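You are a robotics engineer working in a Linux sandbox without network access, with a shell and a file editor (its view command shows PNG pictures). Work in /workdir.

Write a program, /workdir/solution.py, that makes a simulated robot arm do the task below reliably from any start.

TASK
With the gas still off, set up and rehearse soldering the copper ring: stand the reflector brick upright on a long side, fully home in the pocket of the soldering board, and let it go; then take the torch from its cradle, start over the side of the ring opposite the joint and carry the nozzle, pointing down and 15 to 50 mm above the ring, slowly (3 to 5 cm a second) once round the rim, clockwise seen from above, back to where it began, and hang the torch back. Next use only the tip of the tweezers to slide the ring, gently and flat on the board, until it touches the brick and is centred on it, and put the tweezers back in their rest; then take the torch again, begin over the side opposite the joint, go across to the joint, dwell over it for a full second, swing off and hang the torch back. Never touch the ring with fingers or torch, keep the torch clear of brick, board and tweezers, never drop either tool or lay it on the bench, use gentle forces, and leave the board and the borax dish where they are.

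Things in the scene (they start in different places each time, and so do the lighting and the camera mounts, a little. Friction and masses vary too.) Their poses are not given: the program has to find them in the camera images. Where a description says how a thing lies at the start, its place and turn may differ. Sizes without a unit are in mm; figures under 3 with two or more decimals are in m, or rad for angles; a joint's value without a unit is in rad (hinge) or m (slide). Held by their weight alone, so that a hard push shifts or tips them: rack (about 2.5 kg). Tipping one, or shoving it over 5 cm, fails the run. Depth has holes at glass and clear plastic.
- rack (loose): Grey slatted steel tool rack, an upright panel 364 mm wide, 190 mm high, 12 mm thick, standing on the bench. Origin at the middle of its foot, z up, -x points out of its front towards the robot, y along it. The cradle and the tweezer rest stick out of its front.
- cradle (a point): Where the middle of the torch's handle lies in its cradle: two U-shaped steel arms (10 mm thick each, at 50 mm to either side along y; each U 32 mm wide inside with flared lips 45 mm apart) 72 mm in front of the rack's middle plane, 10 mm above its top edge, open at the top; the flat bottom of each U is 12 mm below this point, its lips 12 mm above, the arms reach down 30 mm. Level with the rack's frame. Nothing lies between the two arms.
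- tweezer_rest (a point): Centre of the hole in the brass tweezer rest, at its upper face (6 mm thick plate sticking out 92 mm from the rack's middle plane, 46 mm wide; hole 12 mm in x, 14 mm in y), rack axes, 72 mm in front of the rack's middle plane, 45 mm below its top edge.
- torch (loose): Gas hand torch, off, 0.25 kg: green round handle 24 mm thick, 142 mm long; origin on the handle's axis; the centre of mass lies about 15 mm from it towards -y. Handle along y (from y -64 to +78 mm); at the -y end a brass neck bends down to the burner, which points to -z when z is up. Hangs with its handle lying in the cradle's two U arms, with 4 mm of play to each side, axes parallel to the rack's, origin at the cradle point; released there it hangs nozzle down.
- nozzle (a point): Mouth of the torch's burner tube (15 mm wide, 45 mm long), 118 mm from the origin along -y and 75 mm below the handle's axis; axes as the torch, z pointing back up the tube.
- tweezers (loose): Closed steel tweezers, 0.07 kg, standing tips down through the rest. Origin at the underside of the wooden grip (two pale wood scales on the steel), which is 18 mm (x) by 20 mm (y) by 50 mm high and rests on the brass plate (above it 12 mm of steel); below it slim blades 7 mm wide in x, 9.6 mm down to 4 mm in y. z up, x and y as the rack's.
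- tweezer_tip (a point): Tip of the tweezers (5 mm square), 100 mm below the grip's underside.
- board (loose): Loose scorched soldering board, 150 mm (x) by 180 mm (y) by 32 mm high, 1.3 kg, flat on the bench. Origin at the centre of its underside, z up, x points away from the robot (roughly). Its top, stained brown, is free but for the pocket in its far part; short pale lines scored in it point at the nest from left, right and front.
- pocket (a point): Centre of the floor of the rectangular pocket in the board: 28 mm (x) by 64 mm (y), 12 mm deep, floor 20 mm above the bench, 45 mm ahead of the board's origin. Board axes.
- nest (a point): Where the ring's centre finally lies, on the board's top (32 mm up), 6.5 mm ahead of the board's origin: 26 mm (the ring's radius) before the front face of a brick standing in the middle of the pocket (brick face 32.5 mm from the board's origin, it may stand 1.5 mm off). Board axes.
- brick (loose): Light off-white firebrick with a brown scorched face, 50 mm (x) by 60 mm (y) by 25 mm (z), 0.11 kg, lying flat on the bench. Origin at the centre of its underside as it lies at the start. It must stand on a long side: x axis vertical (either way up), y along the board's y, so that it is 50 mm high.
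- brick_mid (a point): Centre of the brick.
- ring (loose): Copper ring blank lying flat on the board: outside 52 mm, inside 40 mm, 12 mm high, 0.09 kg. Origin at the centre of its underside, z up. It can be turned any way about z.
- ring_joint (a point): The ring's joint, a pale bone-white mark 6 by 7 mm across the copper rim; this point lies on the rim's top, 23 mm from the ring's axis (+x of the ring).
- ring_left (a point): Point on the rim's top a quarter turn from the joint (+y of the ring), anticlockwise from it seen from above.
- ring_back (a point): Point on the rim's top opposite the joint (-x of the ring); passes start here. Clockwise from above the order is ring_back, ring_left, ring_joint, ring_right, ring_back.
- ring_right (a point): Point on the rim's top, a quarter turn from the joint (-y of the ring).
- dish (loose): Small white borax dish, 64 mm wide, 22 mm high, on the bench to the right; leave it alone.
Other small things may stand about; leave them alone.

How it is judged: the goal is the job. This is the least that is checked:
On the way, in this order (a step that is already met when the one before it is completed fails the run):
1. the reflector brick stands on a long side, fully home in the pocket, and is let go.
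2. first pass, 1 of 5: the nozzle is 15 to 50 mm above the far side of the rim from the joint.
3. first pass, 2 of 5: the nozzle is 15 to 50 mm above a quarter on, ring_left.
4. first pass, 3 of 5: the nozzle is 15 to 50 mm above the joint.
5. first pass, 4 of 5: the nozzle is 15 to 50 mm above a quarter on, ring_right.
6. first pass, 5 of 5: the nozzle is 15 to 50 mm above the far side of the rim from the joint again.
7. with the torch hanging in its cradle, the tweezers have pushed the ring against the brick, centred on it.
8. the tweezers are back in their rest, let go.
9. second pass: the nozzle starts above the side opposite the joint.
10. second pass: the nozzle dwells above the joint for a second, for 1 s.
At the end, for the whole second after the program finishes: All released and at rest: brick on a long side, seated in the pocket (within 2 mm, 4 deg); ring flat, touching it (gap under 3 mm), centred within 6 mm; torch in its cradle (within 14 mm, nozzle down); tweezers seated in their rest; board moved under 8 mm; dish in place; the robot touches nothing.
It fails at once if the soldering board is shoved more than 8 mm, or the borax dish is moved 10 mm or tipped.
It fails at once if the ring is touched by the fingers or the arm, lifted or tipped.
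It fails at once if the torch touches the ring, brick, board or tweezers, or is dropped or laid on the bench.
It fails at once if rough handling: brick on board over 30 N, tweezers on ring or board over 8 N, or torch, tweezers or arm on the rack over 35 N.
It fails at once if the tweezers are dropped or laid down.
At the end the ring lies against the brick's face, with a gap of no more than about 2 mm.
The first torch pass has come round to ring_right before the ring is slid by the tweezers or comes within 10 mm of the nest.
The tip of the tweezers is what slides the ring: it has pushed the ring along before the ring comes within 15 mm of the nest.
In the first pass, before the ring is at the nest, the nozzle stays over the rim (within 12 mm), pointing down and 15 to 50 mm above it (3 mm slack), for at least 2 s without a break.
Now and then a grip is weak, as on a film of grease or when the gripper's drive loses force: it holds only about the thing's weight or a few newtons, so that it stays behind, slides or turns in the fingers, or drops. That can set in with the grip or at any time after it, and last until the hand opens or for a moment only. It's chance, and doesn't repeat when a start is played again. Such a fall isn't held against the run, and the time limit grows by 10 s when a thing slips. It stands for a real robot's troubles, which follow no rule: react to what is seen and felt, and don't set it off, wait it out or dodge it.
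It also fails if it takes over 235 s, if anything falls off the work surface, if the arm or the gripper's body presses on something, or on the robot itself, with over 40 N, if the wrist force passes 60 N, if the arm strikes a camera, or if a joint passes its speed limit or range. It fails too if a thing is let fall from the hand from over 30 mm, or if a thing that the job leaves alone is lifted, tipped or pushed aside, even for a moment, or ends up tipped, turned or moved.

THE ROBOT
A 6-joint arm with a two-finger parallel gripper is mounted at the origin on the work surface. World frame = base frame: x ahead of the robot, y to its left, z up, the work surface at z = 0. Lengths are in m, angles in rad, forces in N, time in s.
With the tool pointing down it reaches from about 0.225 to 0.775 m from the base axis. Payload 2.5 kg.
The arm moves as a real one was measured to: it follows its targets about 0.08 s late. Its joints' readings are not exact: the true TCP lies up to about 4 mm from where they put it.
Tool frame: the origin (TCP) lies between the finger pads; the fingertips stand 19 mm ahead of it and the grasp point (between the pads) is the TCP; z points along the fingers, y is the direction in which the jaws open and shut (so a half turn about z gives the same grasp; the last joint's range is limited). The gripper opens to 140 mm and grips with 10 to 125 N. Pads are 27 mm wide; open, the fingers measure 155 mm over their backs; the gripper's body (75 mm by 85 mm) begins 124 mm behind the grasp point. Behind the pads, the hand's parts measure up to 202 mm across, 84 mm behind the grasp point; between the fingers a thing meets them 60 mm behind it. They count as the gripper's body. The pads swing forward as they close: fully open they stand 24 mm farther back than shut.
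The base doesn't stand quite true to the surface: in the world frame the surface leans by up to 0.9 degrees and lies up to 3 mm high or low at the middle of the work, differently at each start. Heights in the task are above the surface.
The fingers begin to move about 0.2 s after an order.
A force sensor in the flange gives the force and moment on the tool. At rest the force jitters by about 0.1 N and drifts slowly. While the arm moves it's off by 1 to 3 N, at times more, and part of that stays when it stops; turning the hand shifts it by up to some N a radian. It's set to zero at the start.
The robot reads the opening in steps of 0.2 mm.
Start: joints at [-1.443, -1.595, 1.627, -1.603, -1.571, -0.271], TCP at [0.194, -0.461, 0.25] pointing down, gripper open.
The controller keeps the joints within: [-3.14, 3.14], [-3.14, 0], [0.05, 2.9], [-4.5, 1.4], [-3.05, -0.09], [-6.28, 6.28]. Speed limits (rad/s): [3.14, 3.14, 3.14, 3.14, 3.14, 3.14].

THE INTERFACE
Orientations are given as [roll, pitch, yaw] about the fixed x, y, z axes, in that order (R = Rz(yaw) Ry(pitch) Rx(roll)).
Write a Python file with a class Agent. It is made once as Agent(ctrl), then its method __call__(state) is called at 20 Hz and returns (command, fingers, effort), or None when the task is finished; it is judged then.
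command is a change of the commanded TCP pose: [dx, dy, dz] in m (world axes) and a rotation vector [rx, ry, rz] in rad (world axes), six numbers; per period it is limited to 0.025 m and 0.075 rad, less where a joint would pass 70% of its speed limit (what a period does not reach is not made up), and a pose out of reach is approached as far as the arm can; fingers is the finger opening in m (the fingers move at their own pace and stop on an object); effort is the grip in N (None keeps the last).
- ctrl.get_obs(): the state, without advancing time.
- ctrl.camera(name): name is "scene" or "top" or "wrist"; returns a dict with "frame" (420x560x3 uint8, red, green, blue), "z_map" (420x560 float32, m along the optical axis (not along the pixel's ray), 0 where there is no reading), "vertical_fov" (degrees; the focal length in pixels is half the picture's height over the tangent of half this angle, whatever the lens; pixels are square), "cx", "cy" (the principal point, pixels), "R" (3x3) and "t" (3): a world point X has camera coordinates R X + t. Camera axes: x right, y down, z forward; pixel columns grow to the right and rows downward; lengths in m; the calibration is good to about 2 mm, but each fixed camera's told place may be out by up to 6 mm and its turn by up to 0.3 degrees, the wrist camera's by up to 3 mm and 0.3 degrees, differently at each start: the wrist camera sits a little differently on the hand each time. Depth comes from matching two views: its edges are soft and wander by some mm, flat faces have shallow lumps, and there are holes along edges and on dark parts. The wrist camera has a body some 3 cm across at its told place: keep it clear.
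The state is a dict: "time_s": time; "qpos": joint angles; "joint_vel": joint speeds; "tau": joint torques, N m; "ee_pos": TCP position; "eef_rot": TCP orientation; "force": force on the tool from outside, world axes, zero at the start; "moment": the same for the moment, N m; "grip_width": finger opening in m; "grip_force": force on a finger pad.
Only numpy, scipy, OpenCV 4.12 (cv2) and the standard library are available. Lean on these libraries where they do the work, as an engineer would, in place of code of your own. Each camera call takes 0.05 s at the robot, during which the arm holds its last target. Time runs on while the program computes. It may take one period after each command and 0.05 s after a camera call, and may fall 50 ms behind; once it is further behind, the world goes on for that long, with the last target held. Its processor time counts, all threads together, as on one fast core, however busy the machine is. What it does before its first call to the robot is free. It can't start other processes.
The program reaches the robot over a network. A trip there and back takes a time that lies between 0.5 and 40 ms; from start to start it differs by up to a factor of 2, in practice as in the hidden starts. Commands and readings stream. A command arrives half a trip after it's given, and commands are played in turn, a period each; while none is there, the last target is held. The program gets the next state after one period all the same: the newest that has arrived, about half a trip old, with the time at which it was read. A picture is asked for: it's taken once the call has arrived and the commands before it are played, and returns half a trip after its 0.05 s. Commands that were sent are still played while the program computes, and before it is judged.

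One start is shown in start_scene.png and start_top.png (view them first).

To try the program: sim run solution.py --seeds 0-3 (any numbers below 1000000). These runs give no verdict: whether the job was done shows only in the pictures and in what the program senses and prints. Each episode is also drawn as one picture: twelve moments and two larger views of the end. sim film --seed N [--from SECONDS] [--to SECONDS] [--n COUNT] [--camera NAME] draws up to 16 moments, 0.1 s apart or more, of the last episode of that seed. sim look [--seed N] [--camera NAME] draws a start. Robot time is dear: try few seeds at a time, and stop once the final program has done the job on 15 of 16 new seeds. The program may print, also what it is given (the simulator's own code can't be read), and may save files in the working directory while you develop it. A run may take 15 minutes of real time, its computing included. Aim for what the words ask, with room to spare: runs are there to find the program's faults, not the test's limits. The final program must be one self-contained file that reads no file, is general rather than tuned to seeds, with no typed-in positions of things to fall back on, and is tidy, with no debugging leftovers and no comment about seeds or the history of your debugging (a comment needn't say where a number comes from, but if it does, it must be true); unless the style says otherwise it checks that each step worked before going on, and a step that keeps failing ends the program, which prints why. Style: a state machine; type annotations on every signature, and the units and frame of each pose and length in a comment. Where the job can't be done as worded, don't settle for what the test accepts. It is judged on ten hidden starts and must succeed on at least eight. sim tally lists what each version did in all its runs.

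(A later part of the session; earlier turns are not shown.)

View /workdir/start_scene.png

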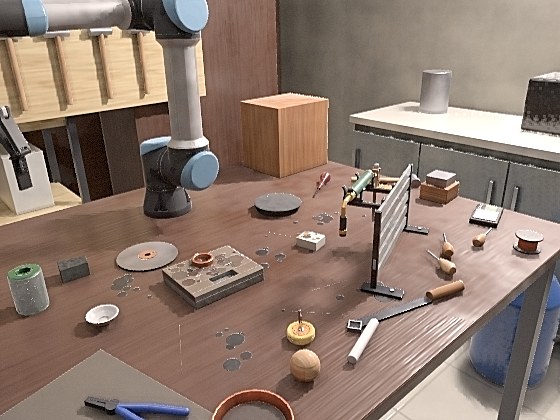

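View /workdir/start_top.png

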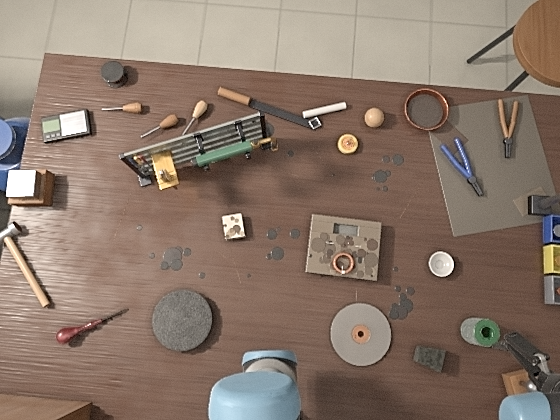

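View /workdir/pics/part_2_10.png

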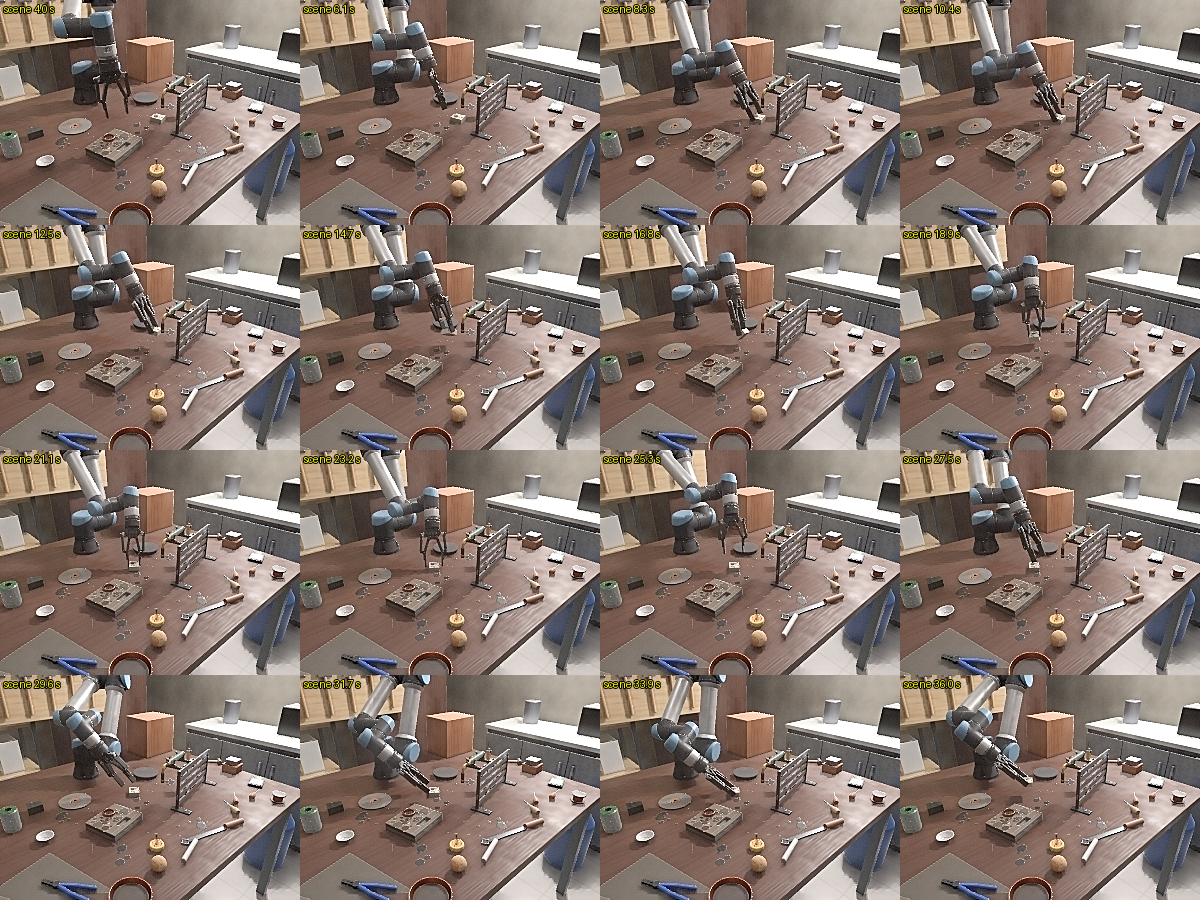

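```bash
cd /workdir && time sim run solution.py --seeds 100-103
```

```text
seed 100: ran (122.71 s, 1.88 s of it while the program computed)
  peaks (forces smoothed over 0.04 s; joint_speed as a share of its limit): {'wrist_N': 4.68, 'joint_speed': 0.39}
  printed:
    11.6 s, TAKE_BRICK: poor grip on the brick: 60 mm, 8 N
    62.4 s, TAKE_TWEEZERS: poor grip on the tweezers: 17 mm, 19 N
    Done at 121.4 s. The ring was last seen -0.0 mm from the brick and 0.8 mm off its centre.
seed 101: ran (115.55 s, 1.49 s of it while the program computed)
  peaks (forces smoothed over 0.04 s; joint_speed as a share of its limit): {'wrist_N': 6.14, 'joint_speed': 0.38}
  printed:
    92.2 s, TAKE_TORCH: poor grip on the torch: 23 mm, 11 N
    Done at 114.2 s. The ring was last seen 0.2 mm from the brick and 0.6 mm off its centre.
seed 102: ran (110.2 s, 1.81 s of it while the program computed)
  peaks (forces smoothed over 0.04 s; joint_speed as a share of its limit): {'wrist_N': 6.17, 'joint_speed': 0.37}
  printed:
    Done at 108.9 s. The ring was last seen 0.0 mm from the brick and 0.0 mm off its centre.
seed 103: ran (128.85 s, 1.91 s of it while the program computed)
  peaks (forces smoothed over 0.04 s; joint_speed as a share of its limit): {'wrist_N': 5.66, 'joint_speed': 0.36}
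  printed:
    11.6 s, TAKE_BRICK: poor grip on the brick: 60 mm, 5 N
    61.8 s, TAKE_TWEEZERS: poor grip on the tweezers: 18 mm, 3 N
    Done at 127.5 s. The ring was last seen 0.3 mm from the brick and 1.0 mm off its centre.
seed 100 drawn, picture: /workdir/pics/film_32_100.png
seed 101 drawn, picture: /workdir/pics/film_32_101.png
seed 102 drawn, picture: /workdir/pics/film_32_102.png
seed 103 drawn, picture: /workdir/pics/film_32_103.png
4 run

real	3m20.791s
user	0m0.019s
sys	0m0.015s
```

View /workdir/pics/film_32_100.png

```bash
cd /workdir && cat > ends.py <<'E'
import cv2,sys,numpy as np
ims=[cv2.imread(f) for f in sys.argv[1:]]
rows=[im[675:] for im in ims]
cv2.imwrite('ends.png',np.vstack(rows))
E
python3 ends.py pics/film_32_10[123].png
```

View /workdir/ends.png

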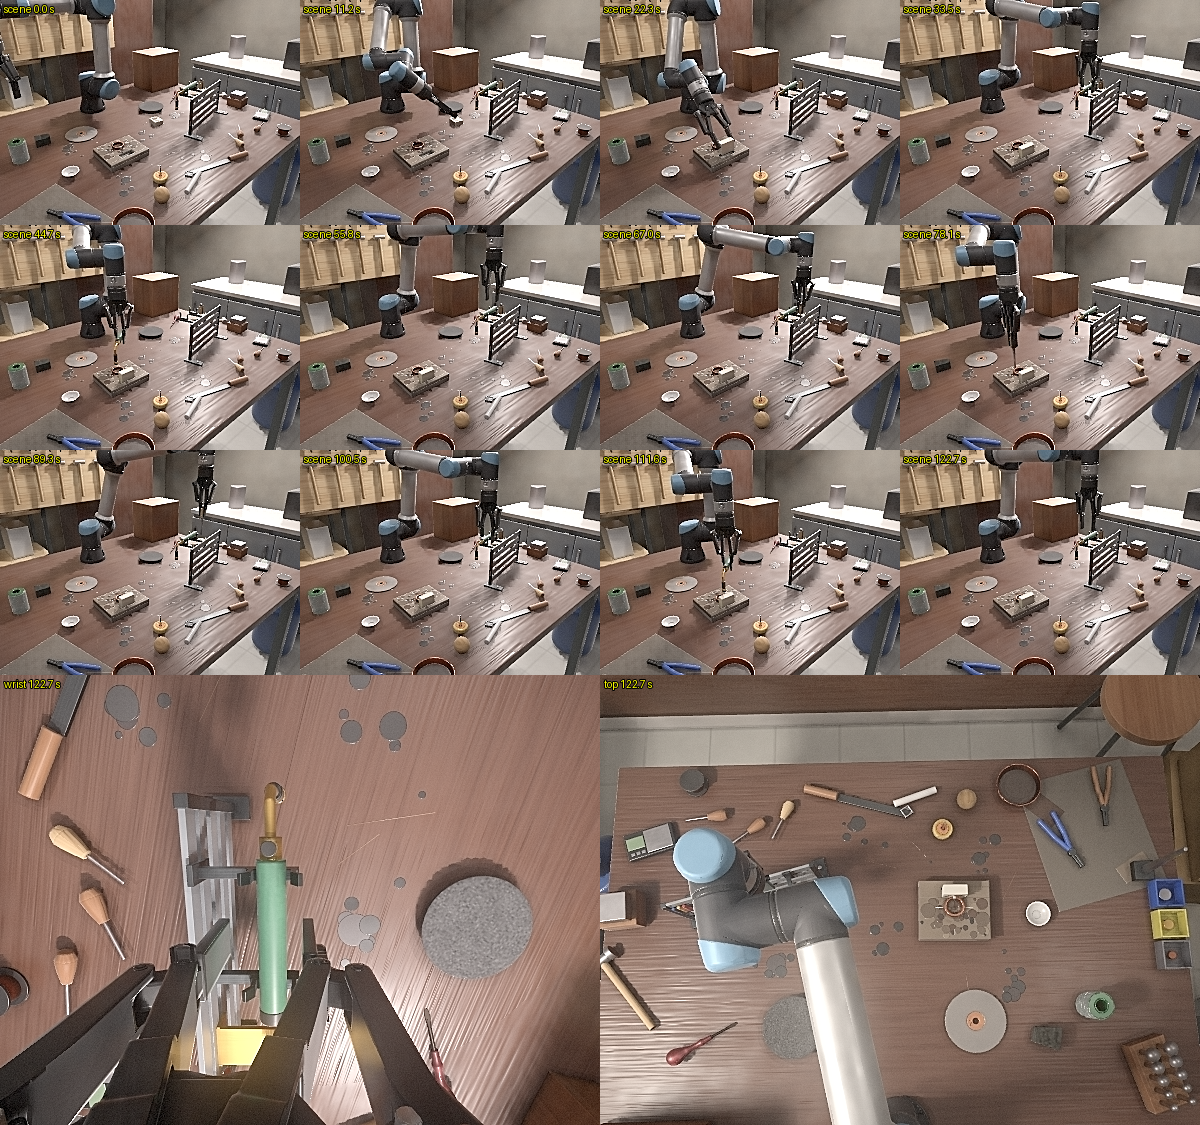

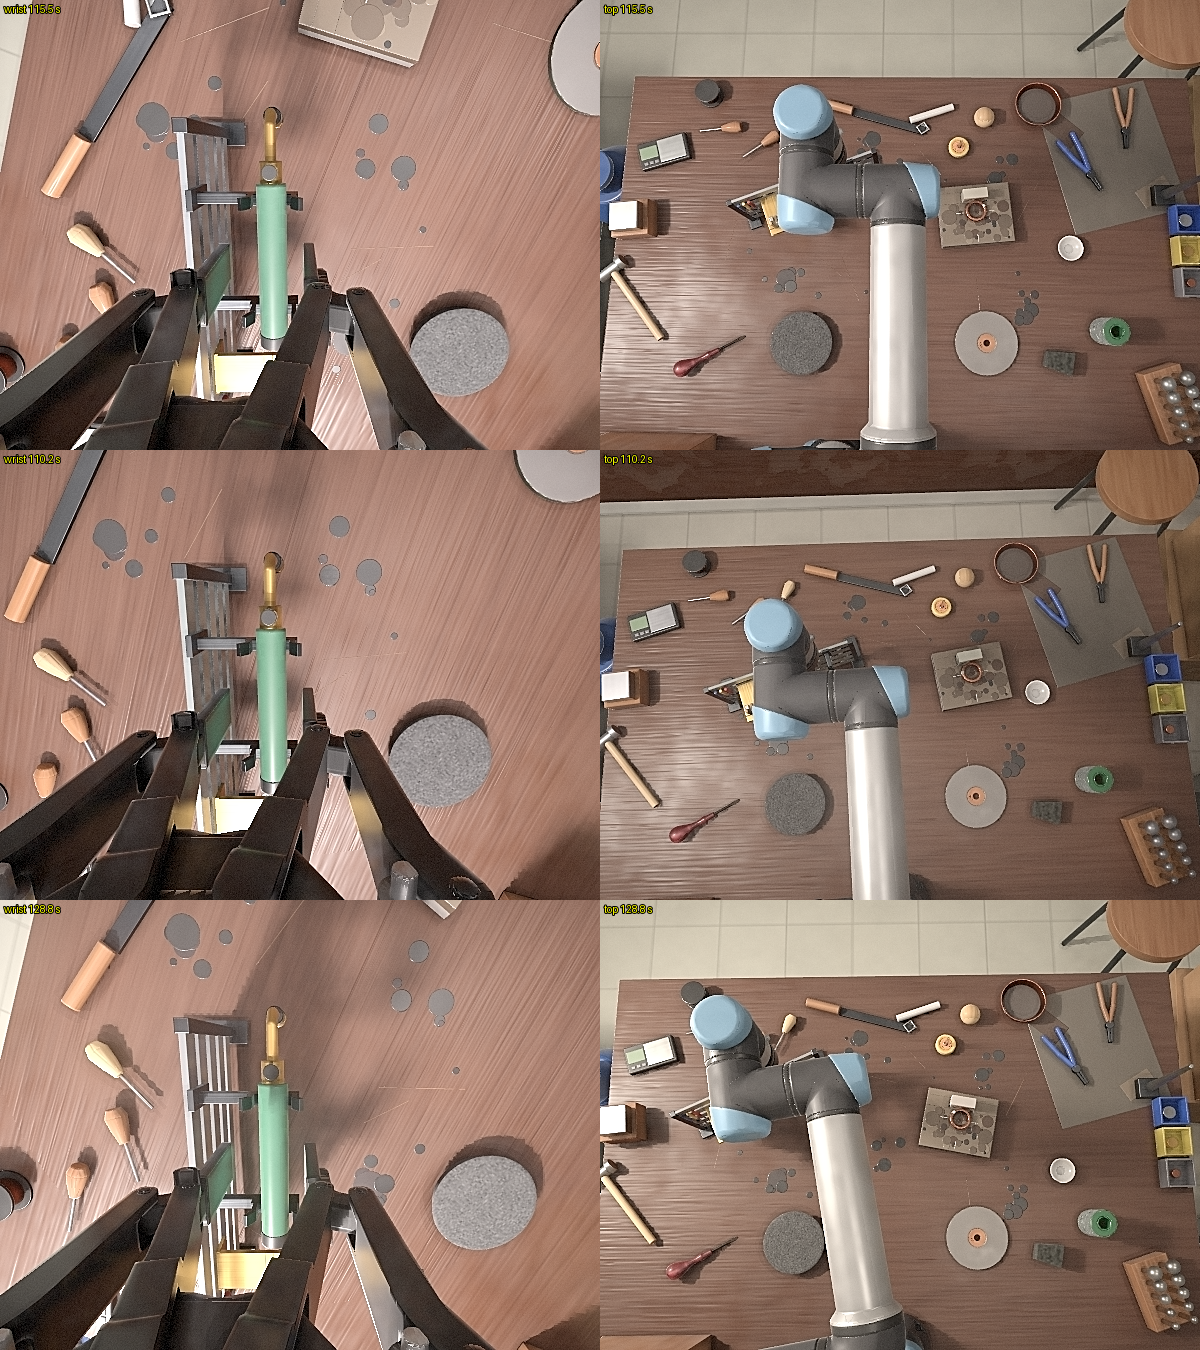

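```bash
cd /workdir && sim film --seed 102 --from 35 --to 42.5 --n 16 --camera wrist; sim film --seed 102 --from 94 --to 101.5 --n 16 --camera wrist
```

```text
picture: /workdir/pics/part_3_102.png
picture: /workdir/pics/part_4_102.png
```

View /workdir/pics/part_3_102.png

View /workdir/pics/part_4_102.png

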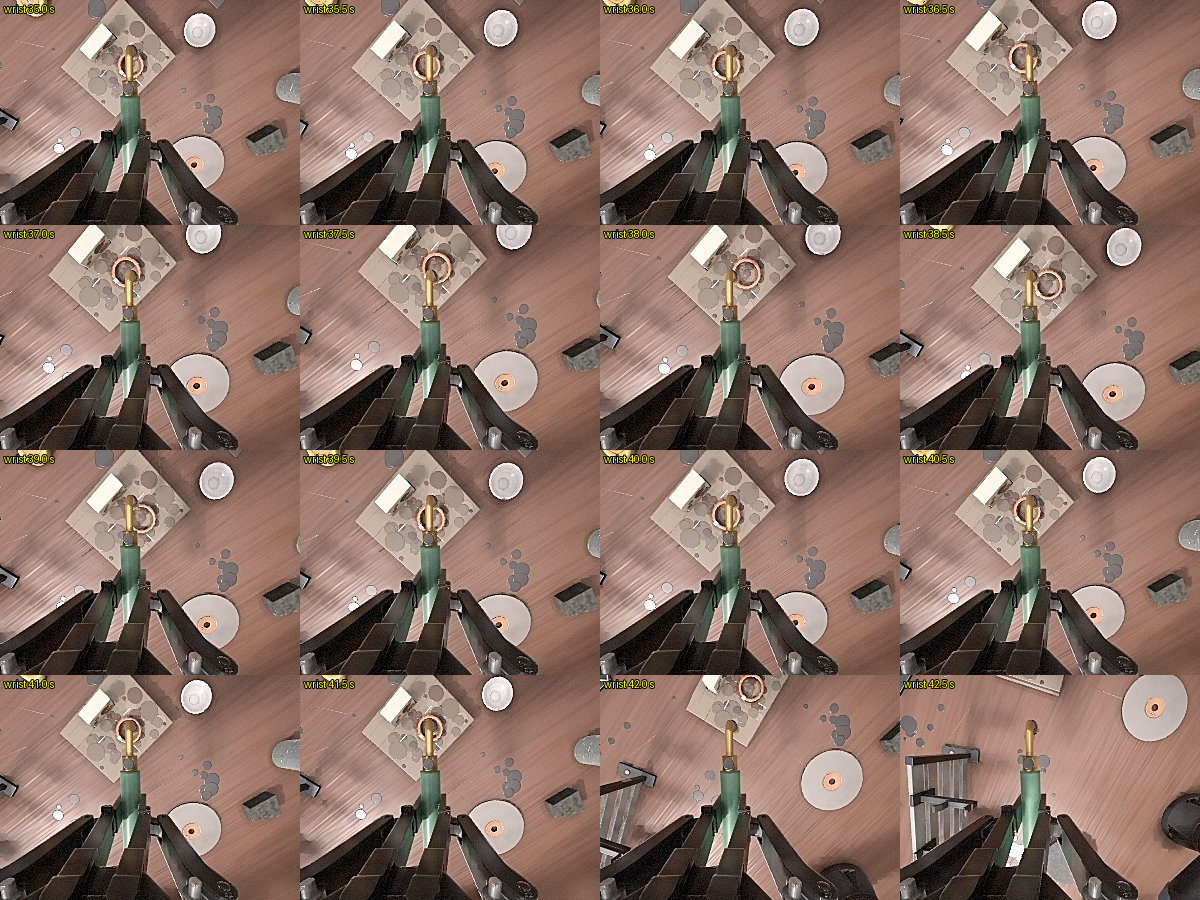

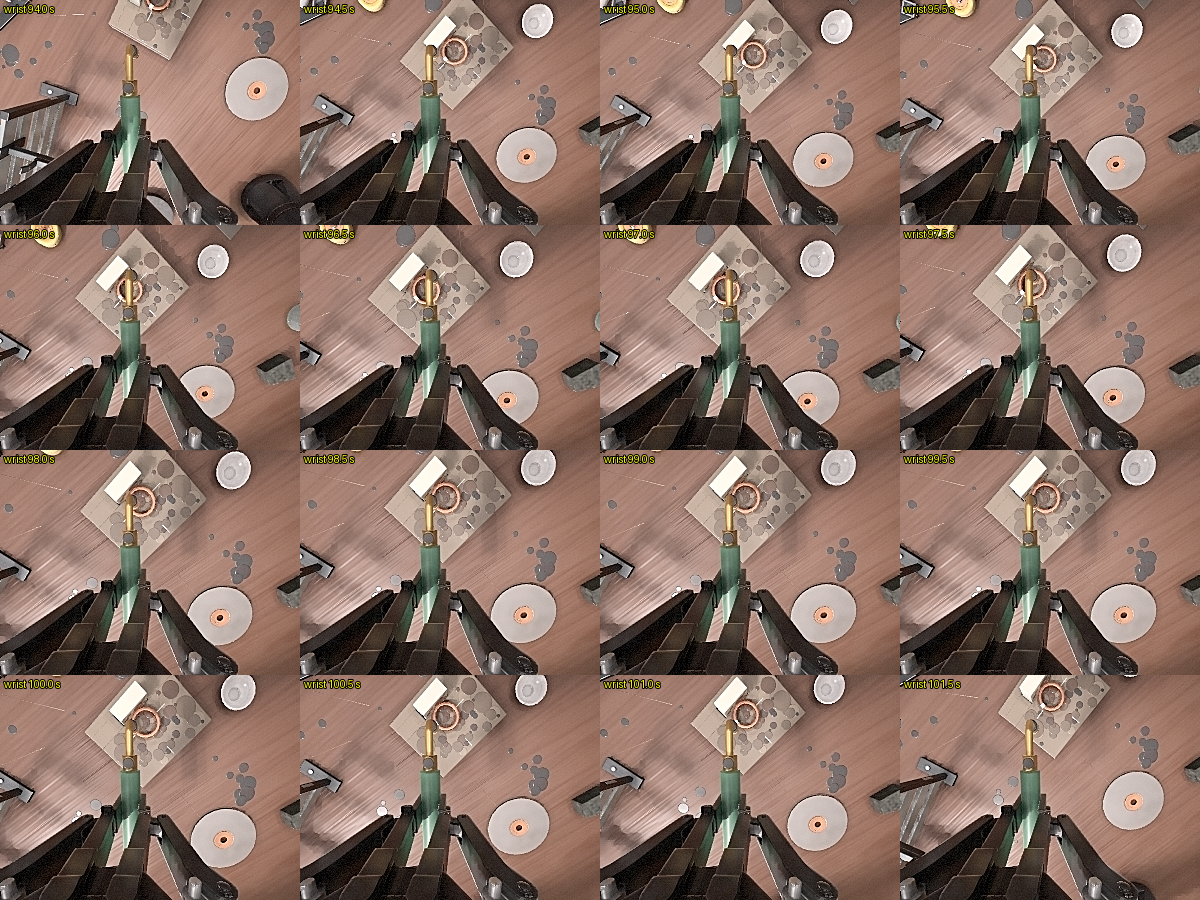

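```bash
cd /workdir && sim run solution.py --seeds 104-107
```

```text
seed 104: ran (119.17 s, 2.7 s of it while the program computed)
  peaks (forces smoothed over 0.04 s; joint_speed as a share of its limit): {'wrist_N': 5.23, 'joint_speed': 0.34}
  printed:
    11.9 s, TAKE_BRICK: poor grip on the brick: 60 mm, 9 N
    Done at 117.9 s. The ring was last seen 0.4 mm from the brick and 0.6 mm off its centre.
seed 105: ran (110.53 s, 1.67 s of it while the program computed)
  peaks (forces smoothed over 0.04 s; joint_speed as a share of its limit): {'wrist_N': 5.16, 'joint_speed': 0.39}
  printed:
    Done at 109.2 s. The ring was last seen -0.2 mm from the brick and 1.6 mm off its centre.
seed 106: ran (107.27 s, 1.93 s of it while the program computed)
  peaks (forces smoothed over 0.04 s; joint_speed as a share of its limit): {'wrist_N': 5.09, 'joint_speed': 0.35}
  printed:
    Done at 106.0 s. The ring was last seen -0.9 mm from the brick and 0.3 mm off its centre.
seed 107: ran (110.72 s, 1.78 s of it while the program computed)
  peaks (forces smoothed over 0.04 s; joint_speed as a share of its limit): {'wrist_N': 5.5, 'joint_speed': 0.43}
  printed:
    Done at 109.4 s. The ring was last seen -0.5 mm from the brick and 1.3 mm off its centre.
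seed 104 drawn, picture: /workdir/pics/film_36_104.png
seed 105 drawn, picture: /workdir/pics/film_36_105.png
seed 106 drawn, picture: /workdir/pics/film_36_106.png
seed 107 drawn, picture: /workdir/pics/film_36_107.png
4 run
```

```bash
cd /workdir && python3 ends.py pics/film_36_10[4567].png; sim tally | tail -2
```

View /workdir/ends.png

```text
version 13, dev.py: 3 runs, on seeds 8-10; peak wrist force 5 N, highest fall 106 mm, largest shift of a thing to be left alone 0 mm
version 14, solution.py as it stands: 9 runs, on seeds 10,100-107; peak wrist force 6 N, highest fall 0 mm, largest shift of a thing to be left alone 0 mm
```

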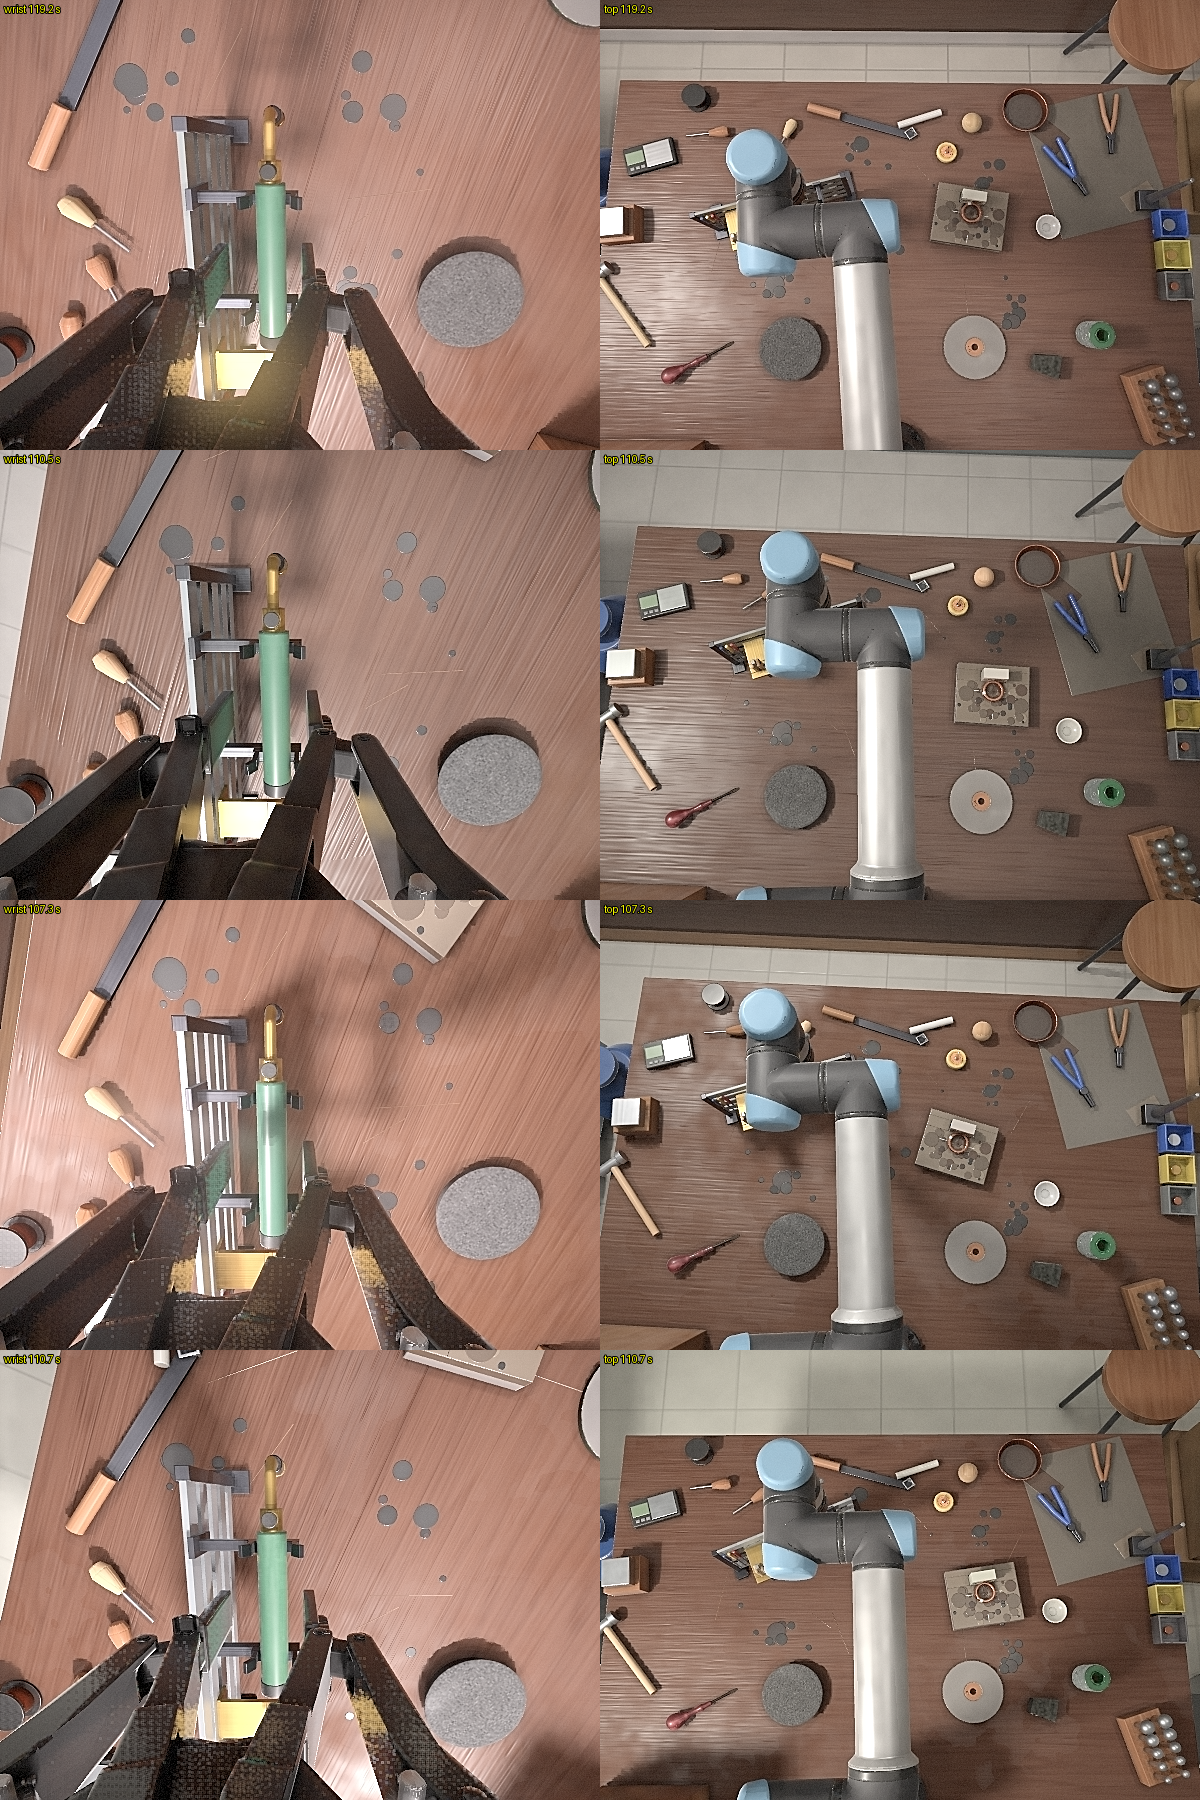

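```bash
cd /workdir && sim run solution.py --seeds 108-111
```

```text
seed 108: ran (113.67 s, 1.82 s of it while the program computed)
  peaks (forces smoothed over 0.04 s; joint_speed as a share of its limit): {'wrist_N': 5.08, 'joint_speed': 0.38}
  printed:
    Done at 112.4 s. The ring was last seen 0.3 mm from the brick and 1.3 mm off its centre.
seed 109: ran (139.77 s, 2.28 s of it while the program computed)
  peaks (forces smoothed over 0.04 s; joint_speed as a share of its limit): {'wrist_N': 4.69, 'joint_speed': 0.37}
  printed:
    70.9 s, PUSH_RING: the ring is not to be seen on the board
    Done at 138.5 s. The ring was last seen 0.2 mm from the brick and 0.6 mm off its centre.
seed 110: ran (115.18 s, 2.23 s of it while the program computed)
  peaks (forces smoothed over 0.04 s; joint_speed as a share of its limit): {'wrist_N': 5.74, 'joint_speed': 0.45}
  printed:
    54.5 s, TAKE_TWEEZERS: poor grip on the tweezers: 18 mm, 2 N
    Done at 113.9 s. The ring was last seen -0.6 mm from the brick and 3.1 mm off its centre.
seed 111: ran (109.41 s, 2.49 s of it while the program computed)
  peaks (forces smoothed over 0.04 s; joint_speed as a share of its limit): {'wrist_N': 5.21, 'joint_speed': 0.46}
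  printed:
    Done at 108.1 s. The ring was last seen -0.3 mm from the brick and 2.1 mm off its centre.
seed 108 drawn, picture: /workdir/pics/film_40_108.png
seed 109 drawn, picture: /workdir/pics/film_40_109.png
seed 110 drawn, picture: /workdir/pics/film_40_110.png
seed 111 drawn, picture: /workdir/pics/film_40_111.png
4 run
```

```bash
cd /workdir && sim film --seed 109 --from 58 --to 73 --n 16 --camera wrist; python3 ends.py pics/film_40_1{08,09,10,11}.png
```

View /workdir/pics/part_5_109.png

View /workdir/ends.png

```text
picture: /workdir/pics/part_5_109.png
```

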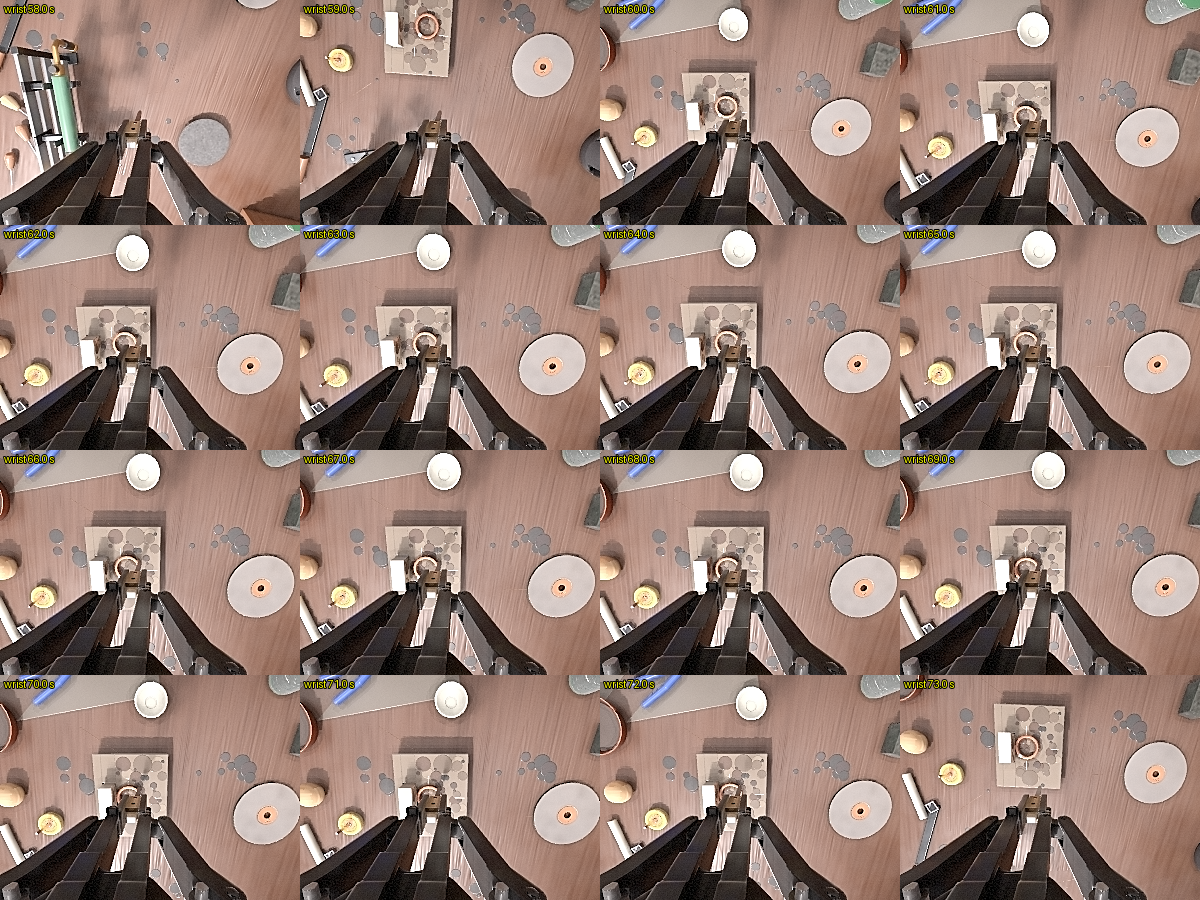

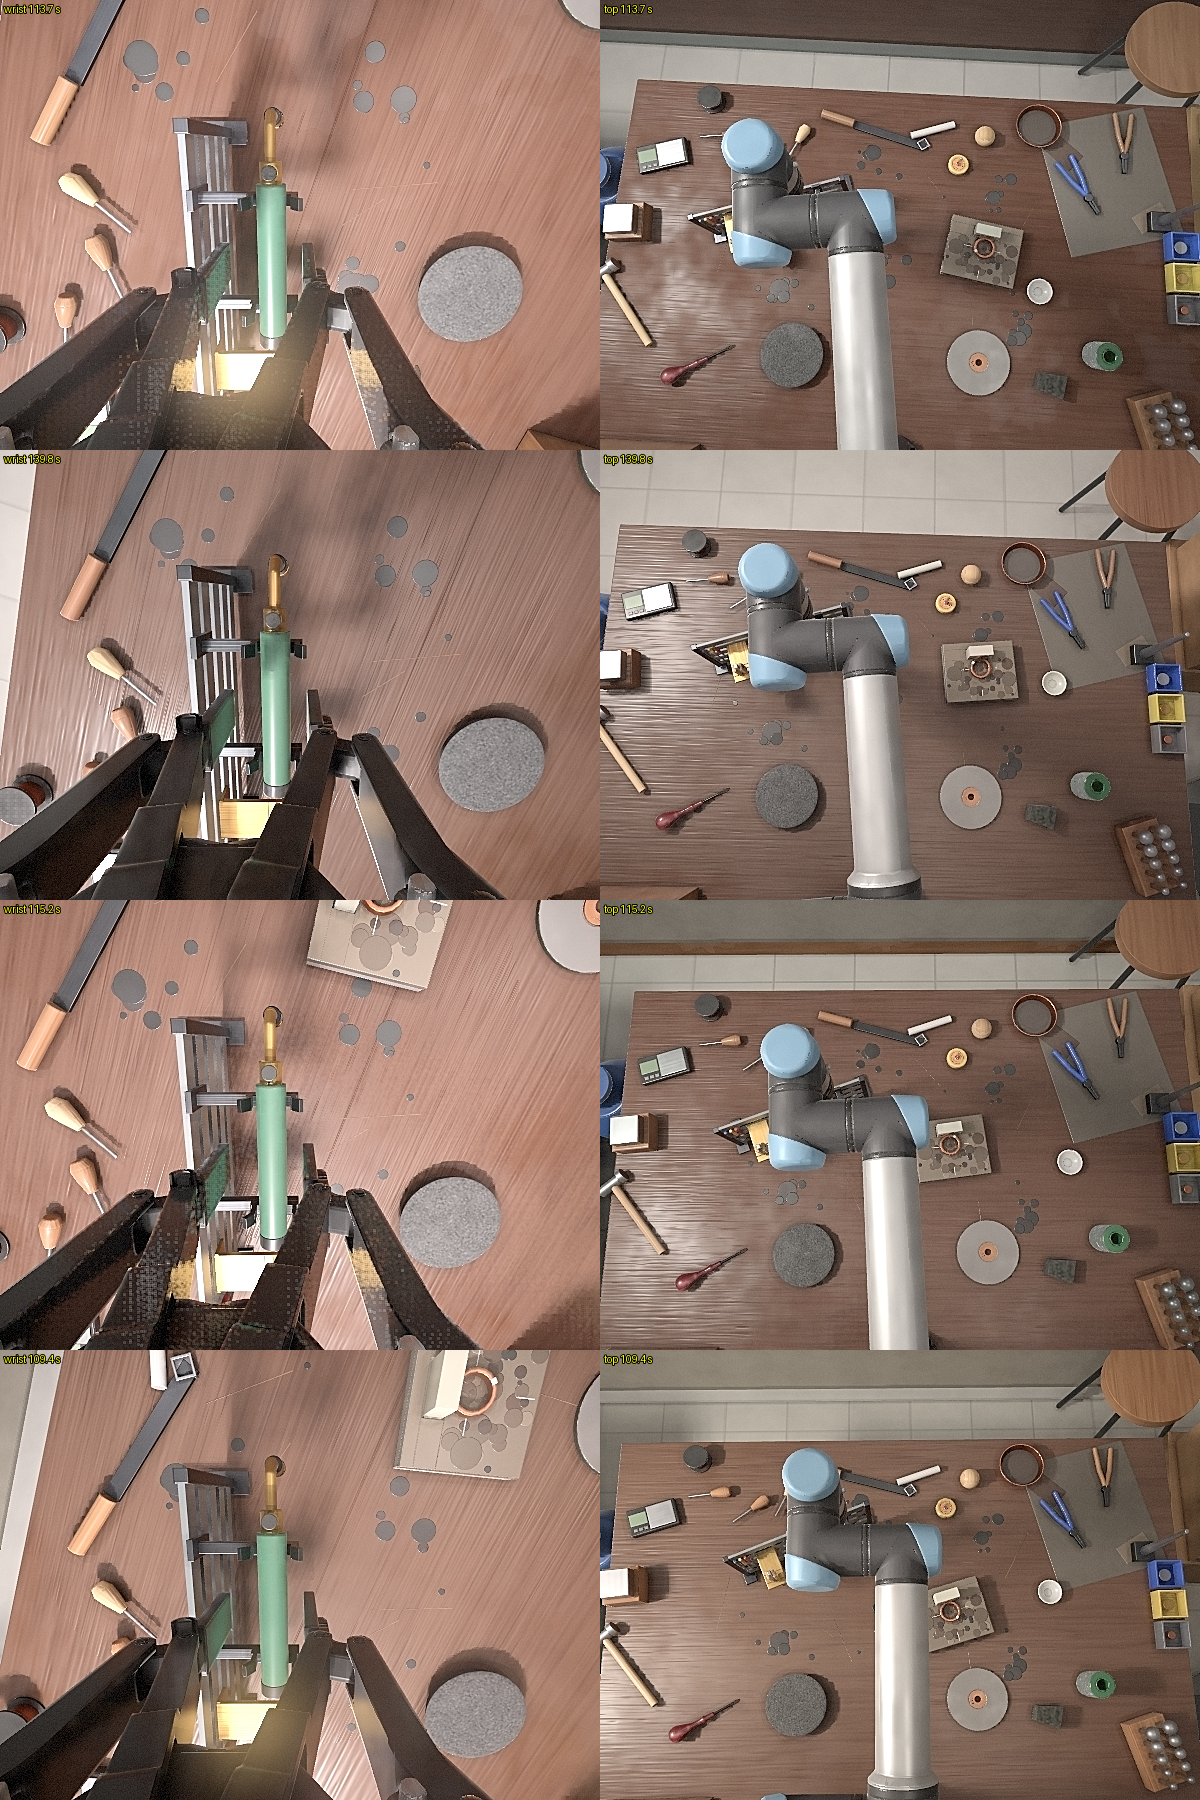

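```bash
cd /workdir && sim run solution.py --seeds 112-115
```

```text
seed 112: ran (115.54 s, 1.48 s of it while the program computed)
  peaks (forces smoothed over 0.04 s; joint_speed as a share of its limit): {'wrist_N': 6.39, 'joint_speed': 0.38}
  printed:
    Done at 114.2 s. The ring was last seen -0.1 mm from the brick and 3.2 mm off its centre.
seed 113: ran (125.27 s, 1.63 s of it while the program computed)
  peaks (forces smoothed over 0.04 s; joint_speed as a share of its limit): {'wrist_N': 7.48, 'joint_speed': 0.49}
  printed:
    12.2 s, SEAT_BRICK: the brick is held so that the hand would foul the board
    Done at 124.0 s. The ring was last seen 0.2 mm from the brick and 2.3 mm off its centre.
seed 114: ran (112.34 s, 2.0 s of it while the program computed)
  peaks (forces smoothed over 0.04 s; joint_speed as a share of its limit): {'wrist_N': 4.87, 'joint_speed': 0.35}
  printed:
    Done at 111.0 s. The ring was last seen -0.1 mm from the brick and 0.0 mm off its centre.
seed 115: ran (124.18 s, 2.64 s of it while the program computed)
  peaks (forces smoothed over 0.04 s; joint_speed as a share of its limit): {'wrist_N': 5.19, 'joint_speed': 0.36}
  printed:
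    11.5 s, TAKE_BRICK: poor grip on the brick: 60 mm, 5 N
    62.0 s, TAKE_TWEEZERS: poor grip on the tweezers: 18 mm, 4 N
    Done at 122.9 s. The ring was last seen 0.1 mm from the brick and 1.3 mm off its centre.
seed 112 drawn, picture: /workdir/pics/film_44_112.png
seed 113 drawn, picture: /workdir/pics/film_44_113.png
seed 114 drawn, picture: /workdir/pics/film_44_114.png
seed 115 drawn, picture: /workdir/pics/film_44_115.png
4 run
```

```bash
cd /workdir && python3 ends.py pics/film_44_11[2345].png; sim film --seed 113 --from 5 --to 35 --n 16; sim tally | tail -1; cat p1.py p2.py | cmp - solution.py && echo same; grep -niE 'seed|debug|todo|open\(|pickle' solution.py
```

View /workdir/ends.png

View /workdir/pics/part_6_113.png

```text
picture: /workdir/pics/part_6_113.png
version 14, solution.py as it stands: 17 runs, on seeds 10,100-115; peak wrist force 8 N, highest fall 0 mm, largest shift of a thing to be left alone 0 mm
same
```

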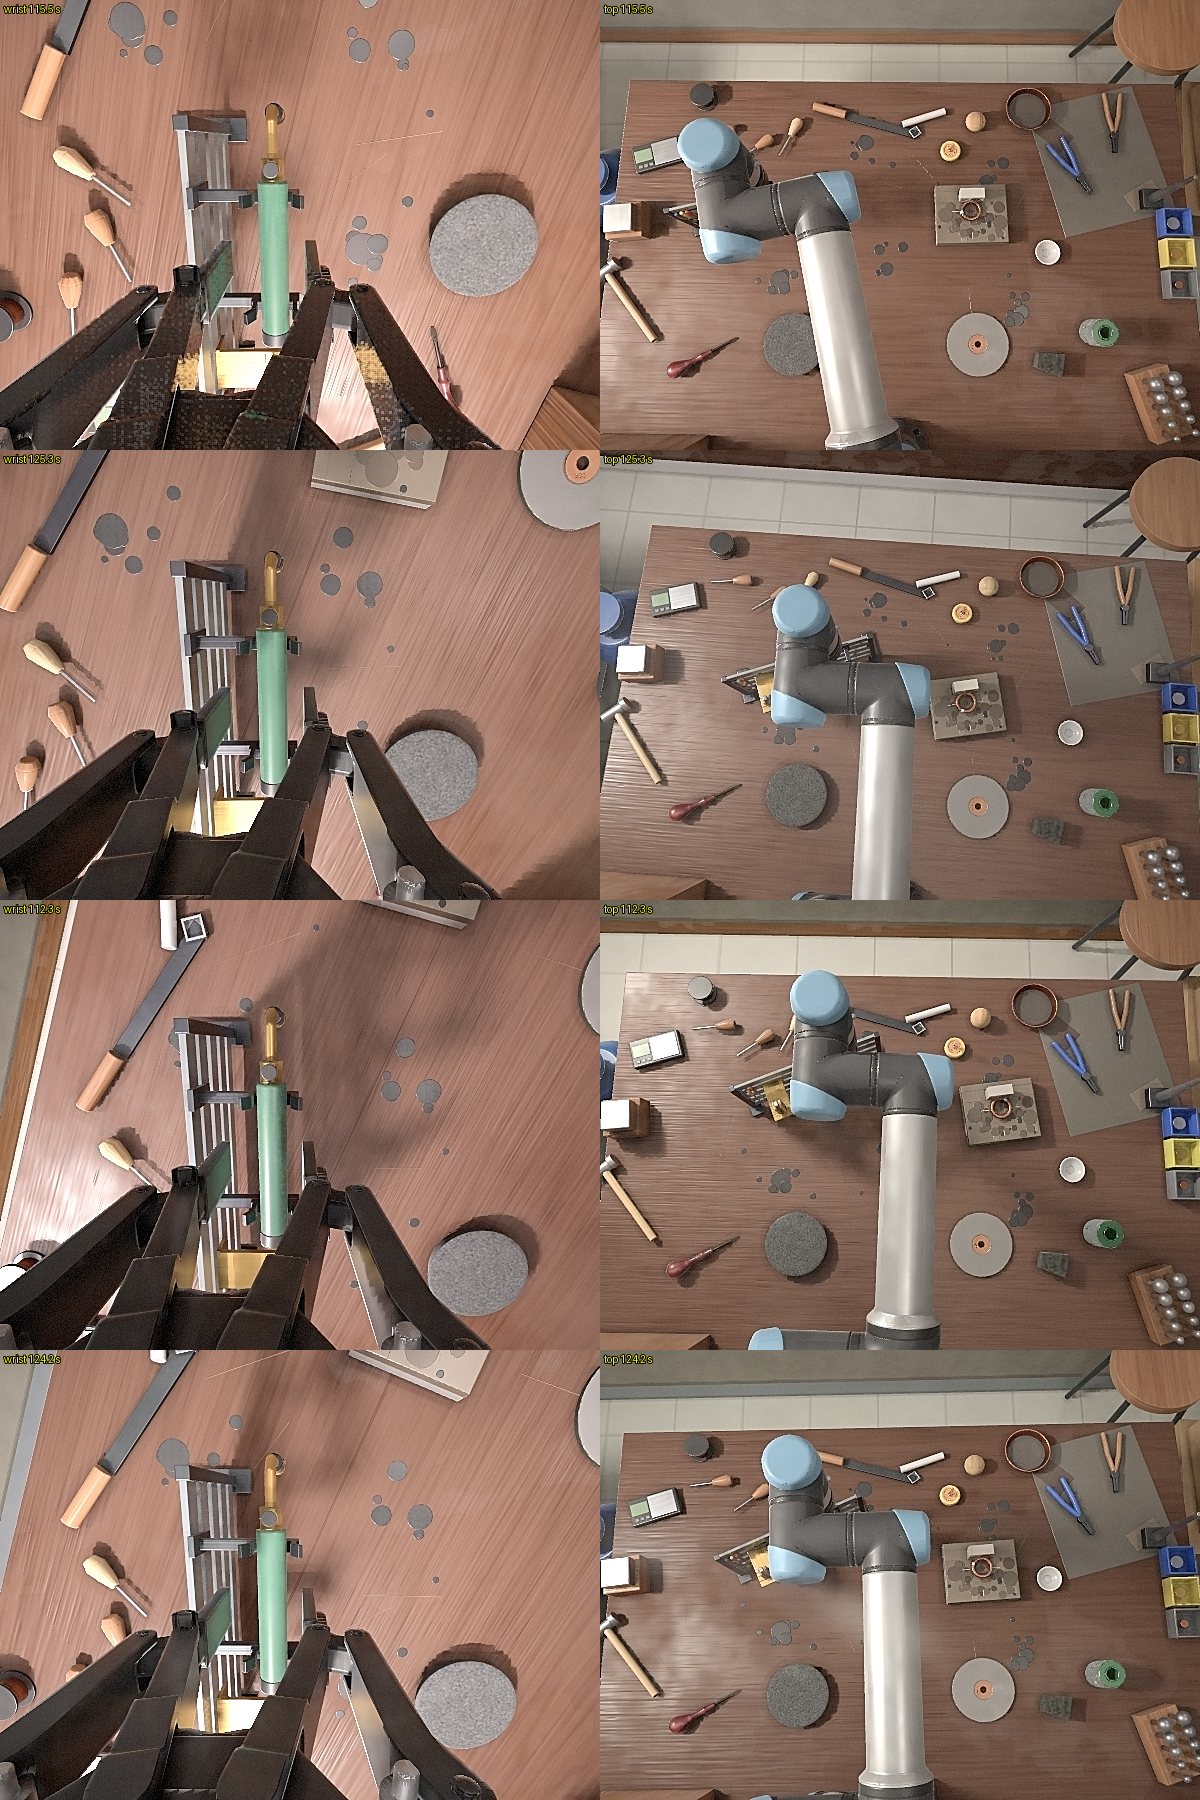

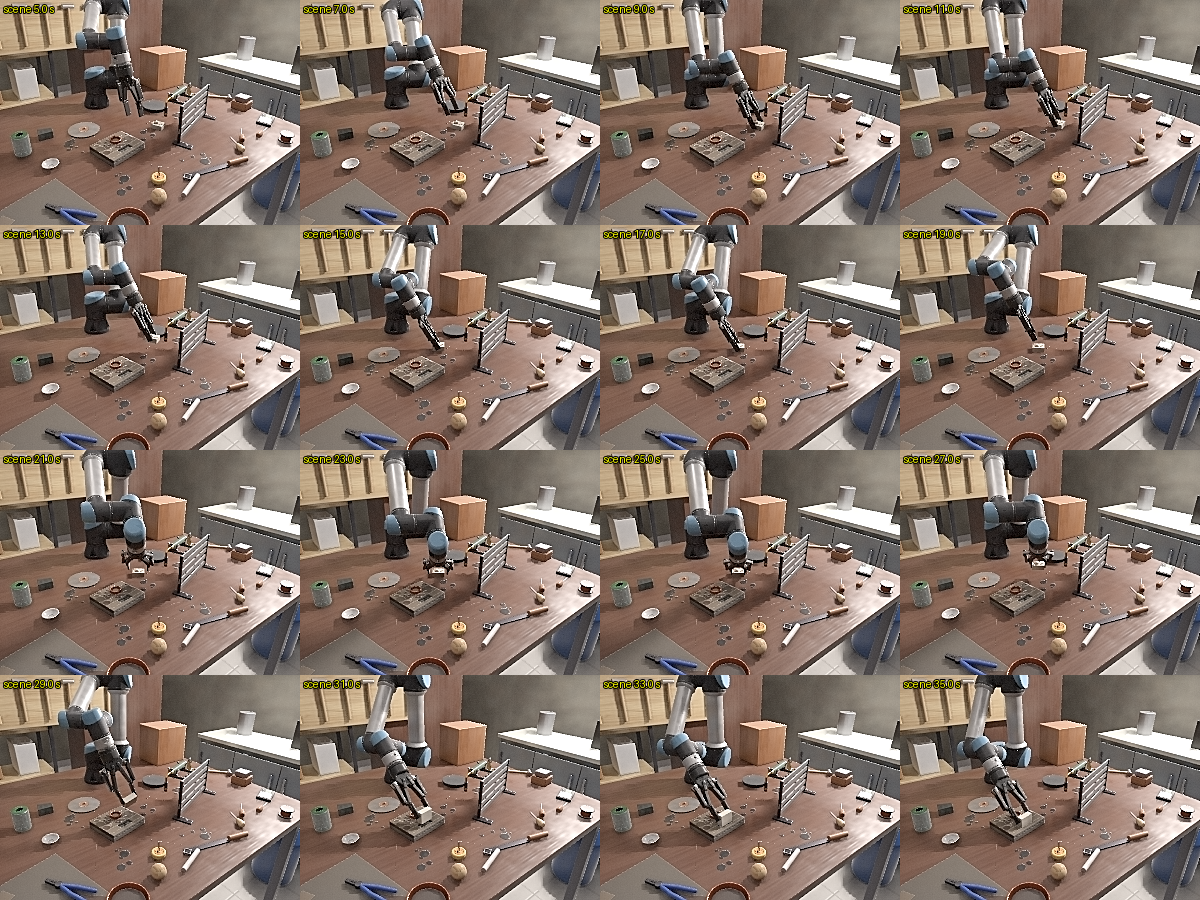

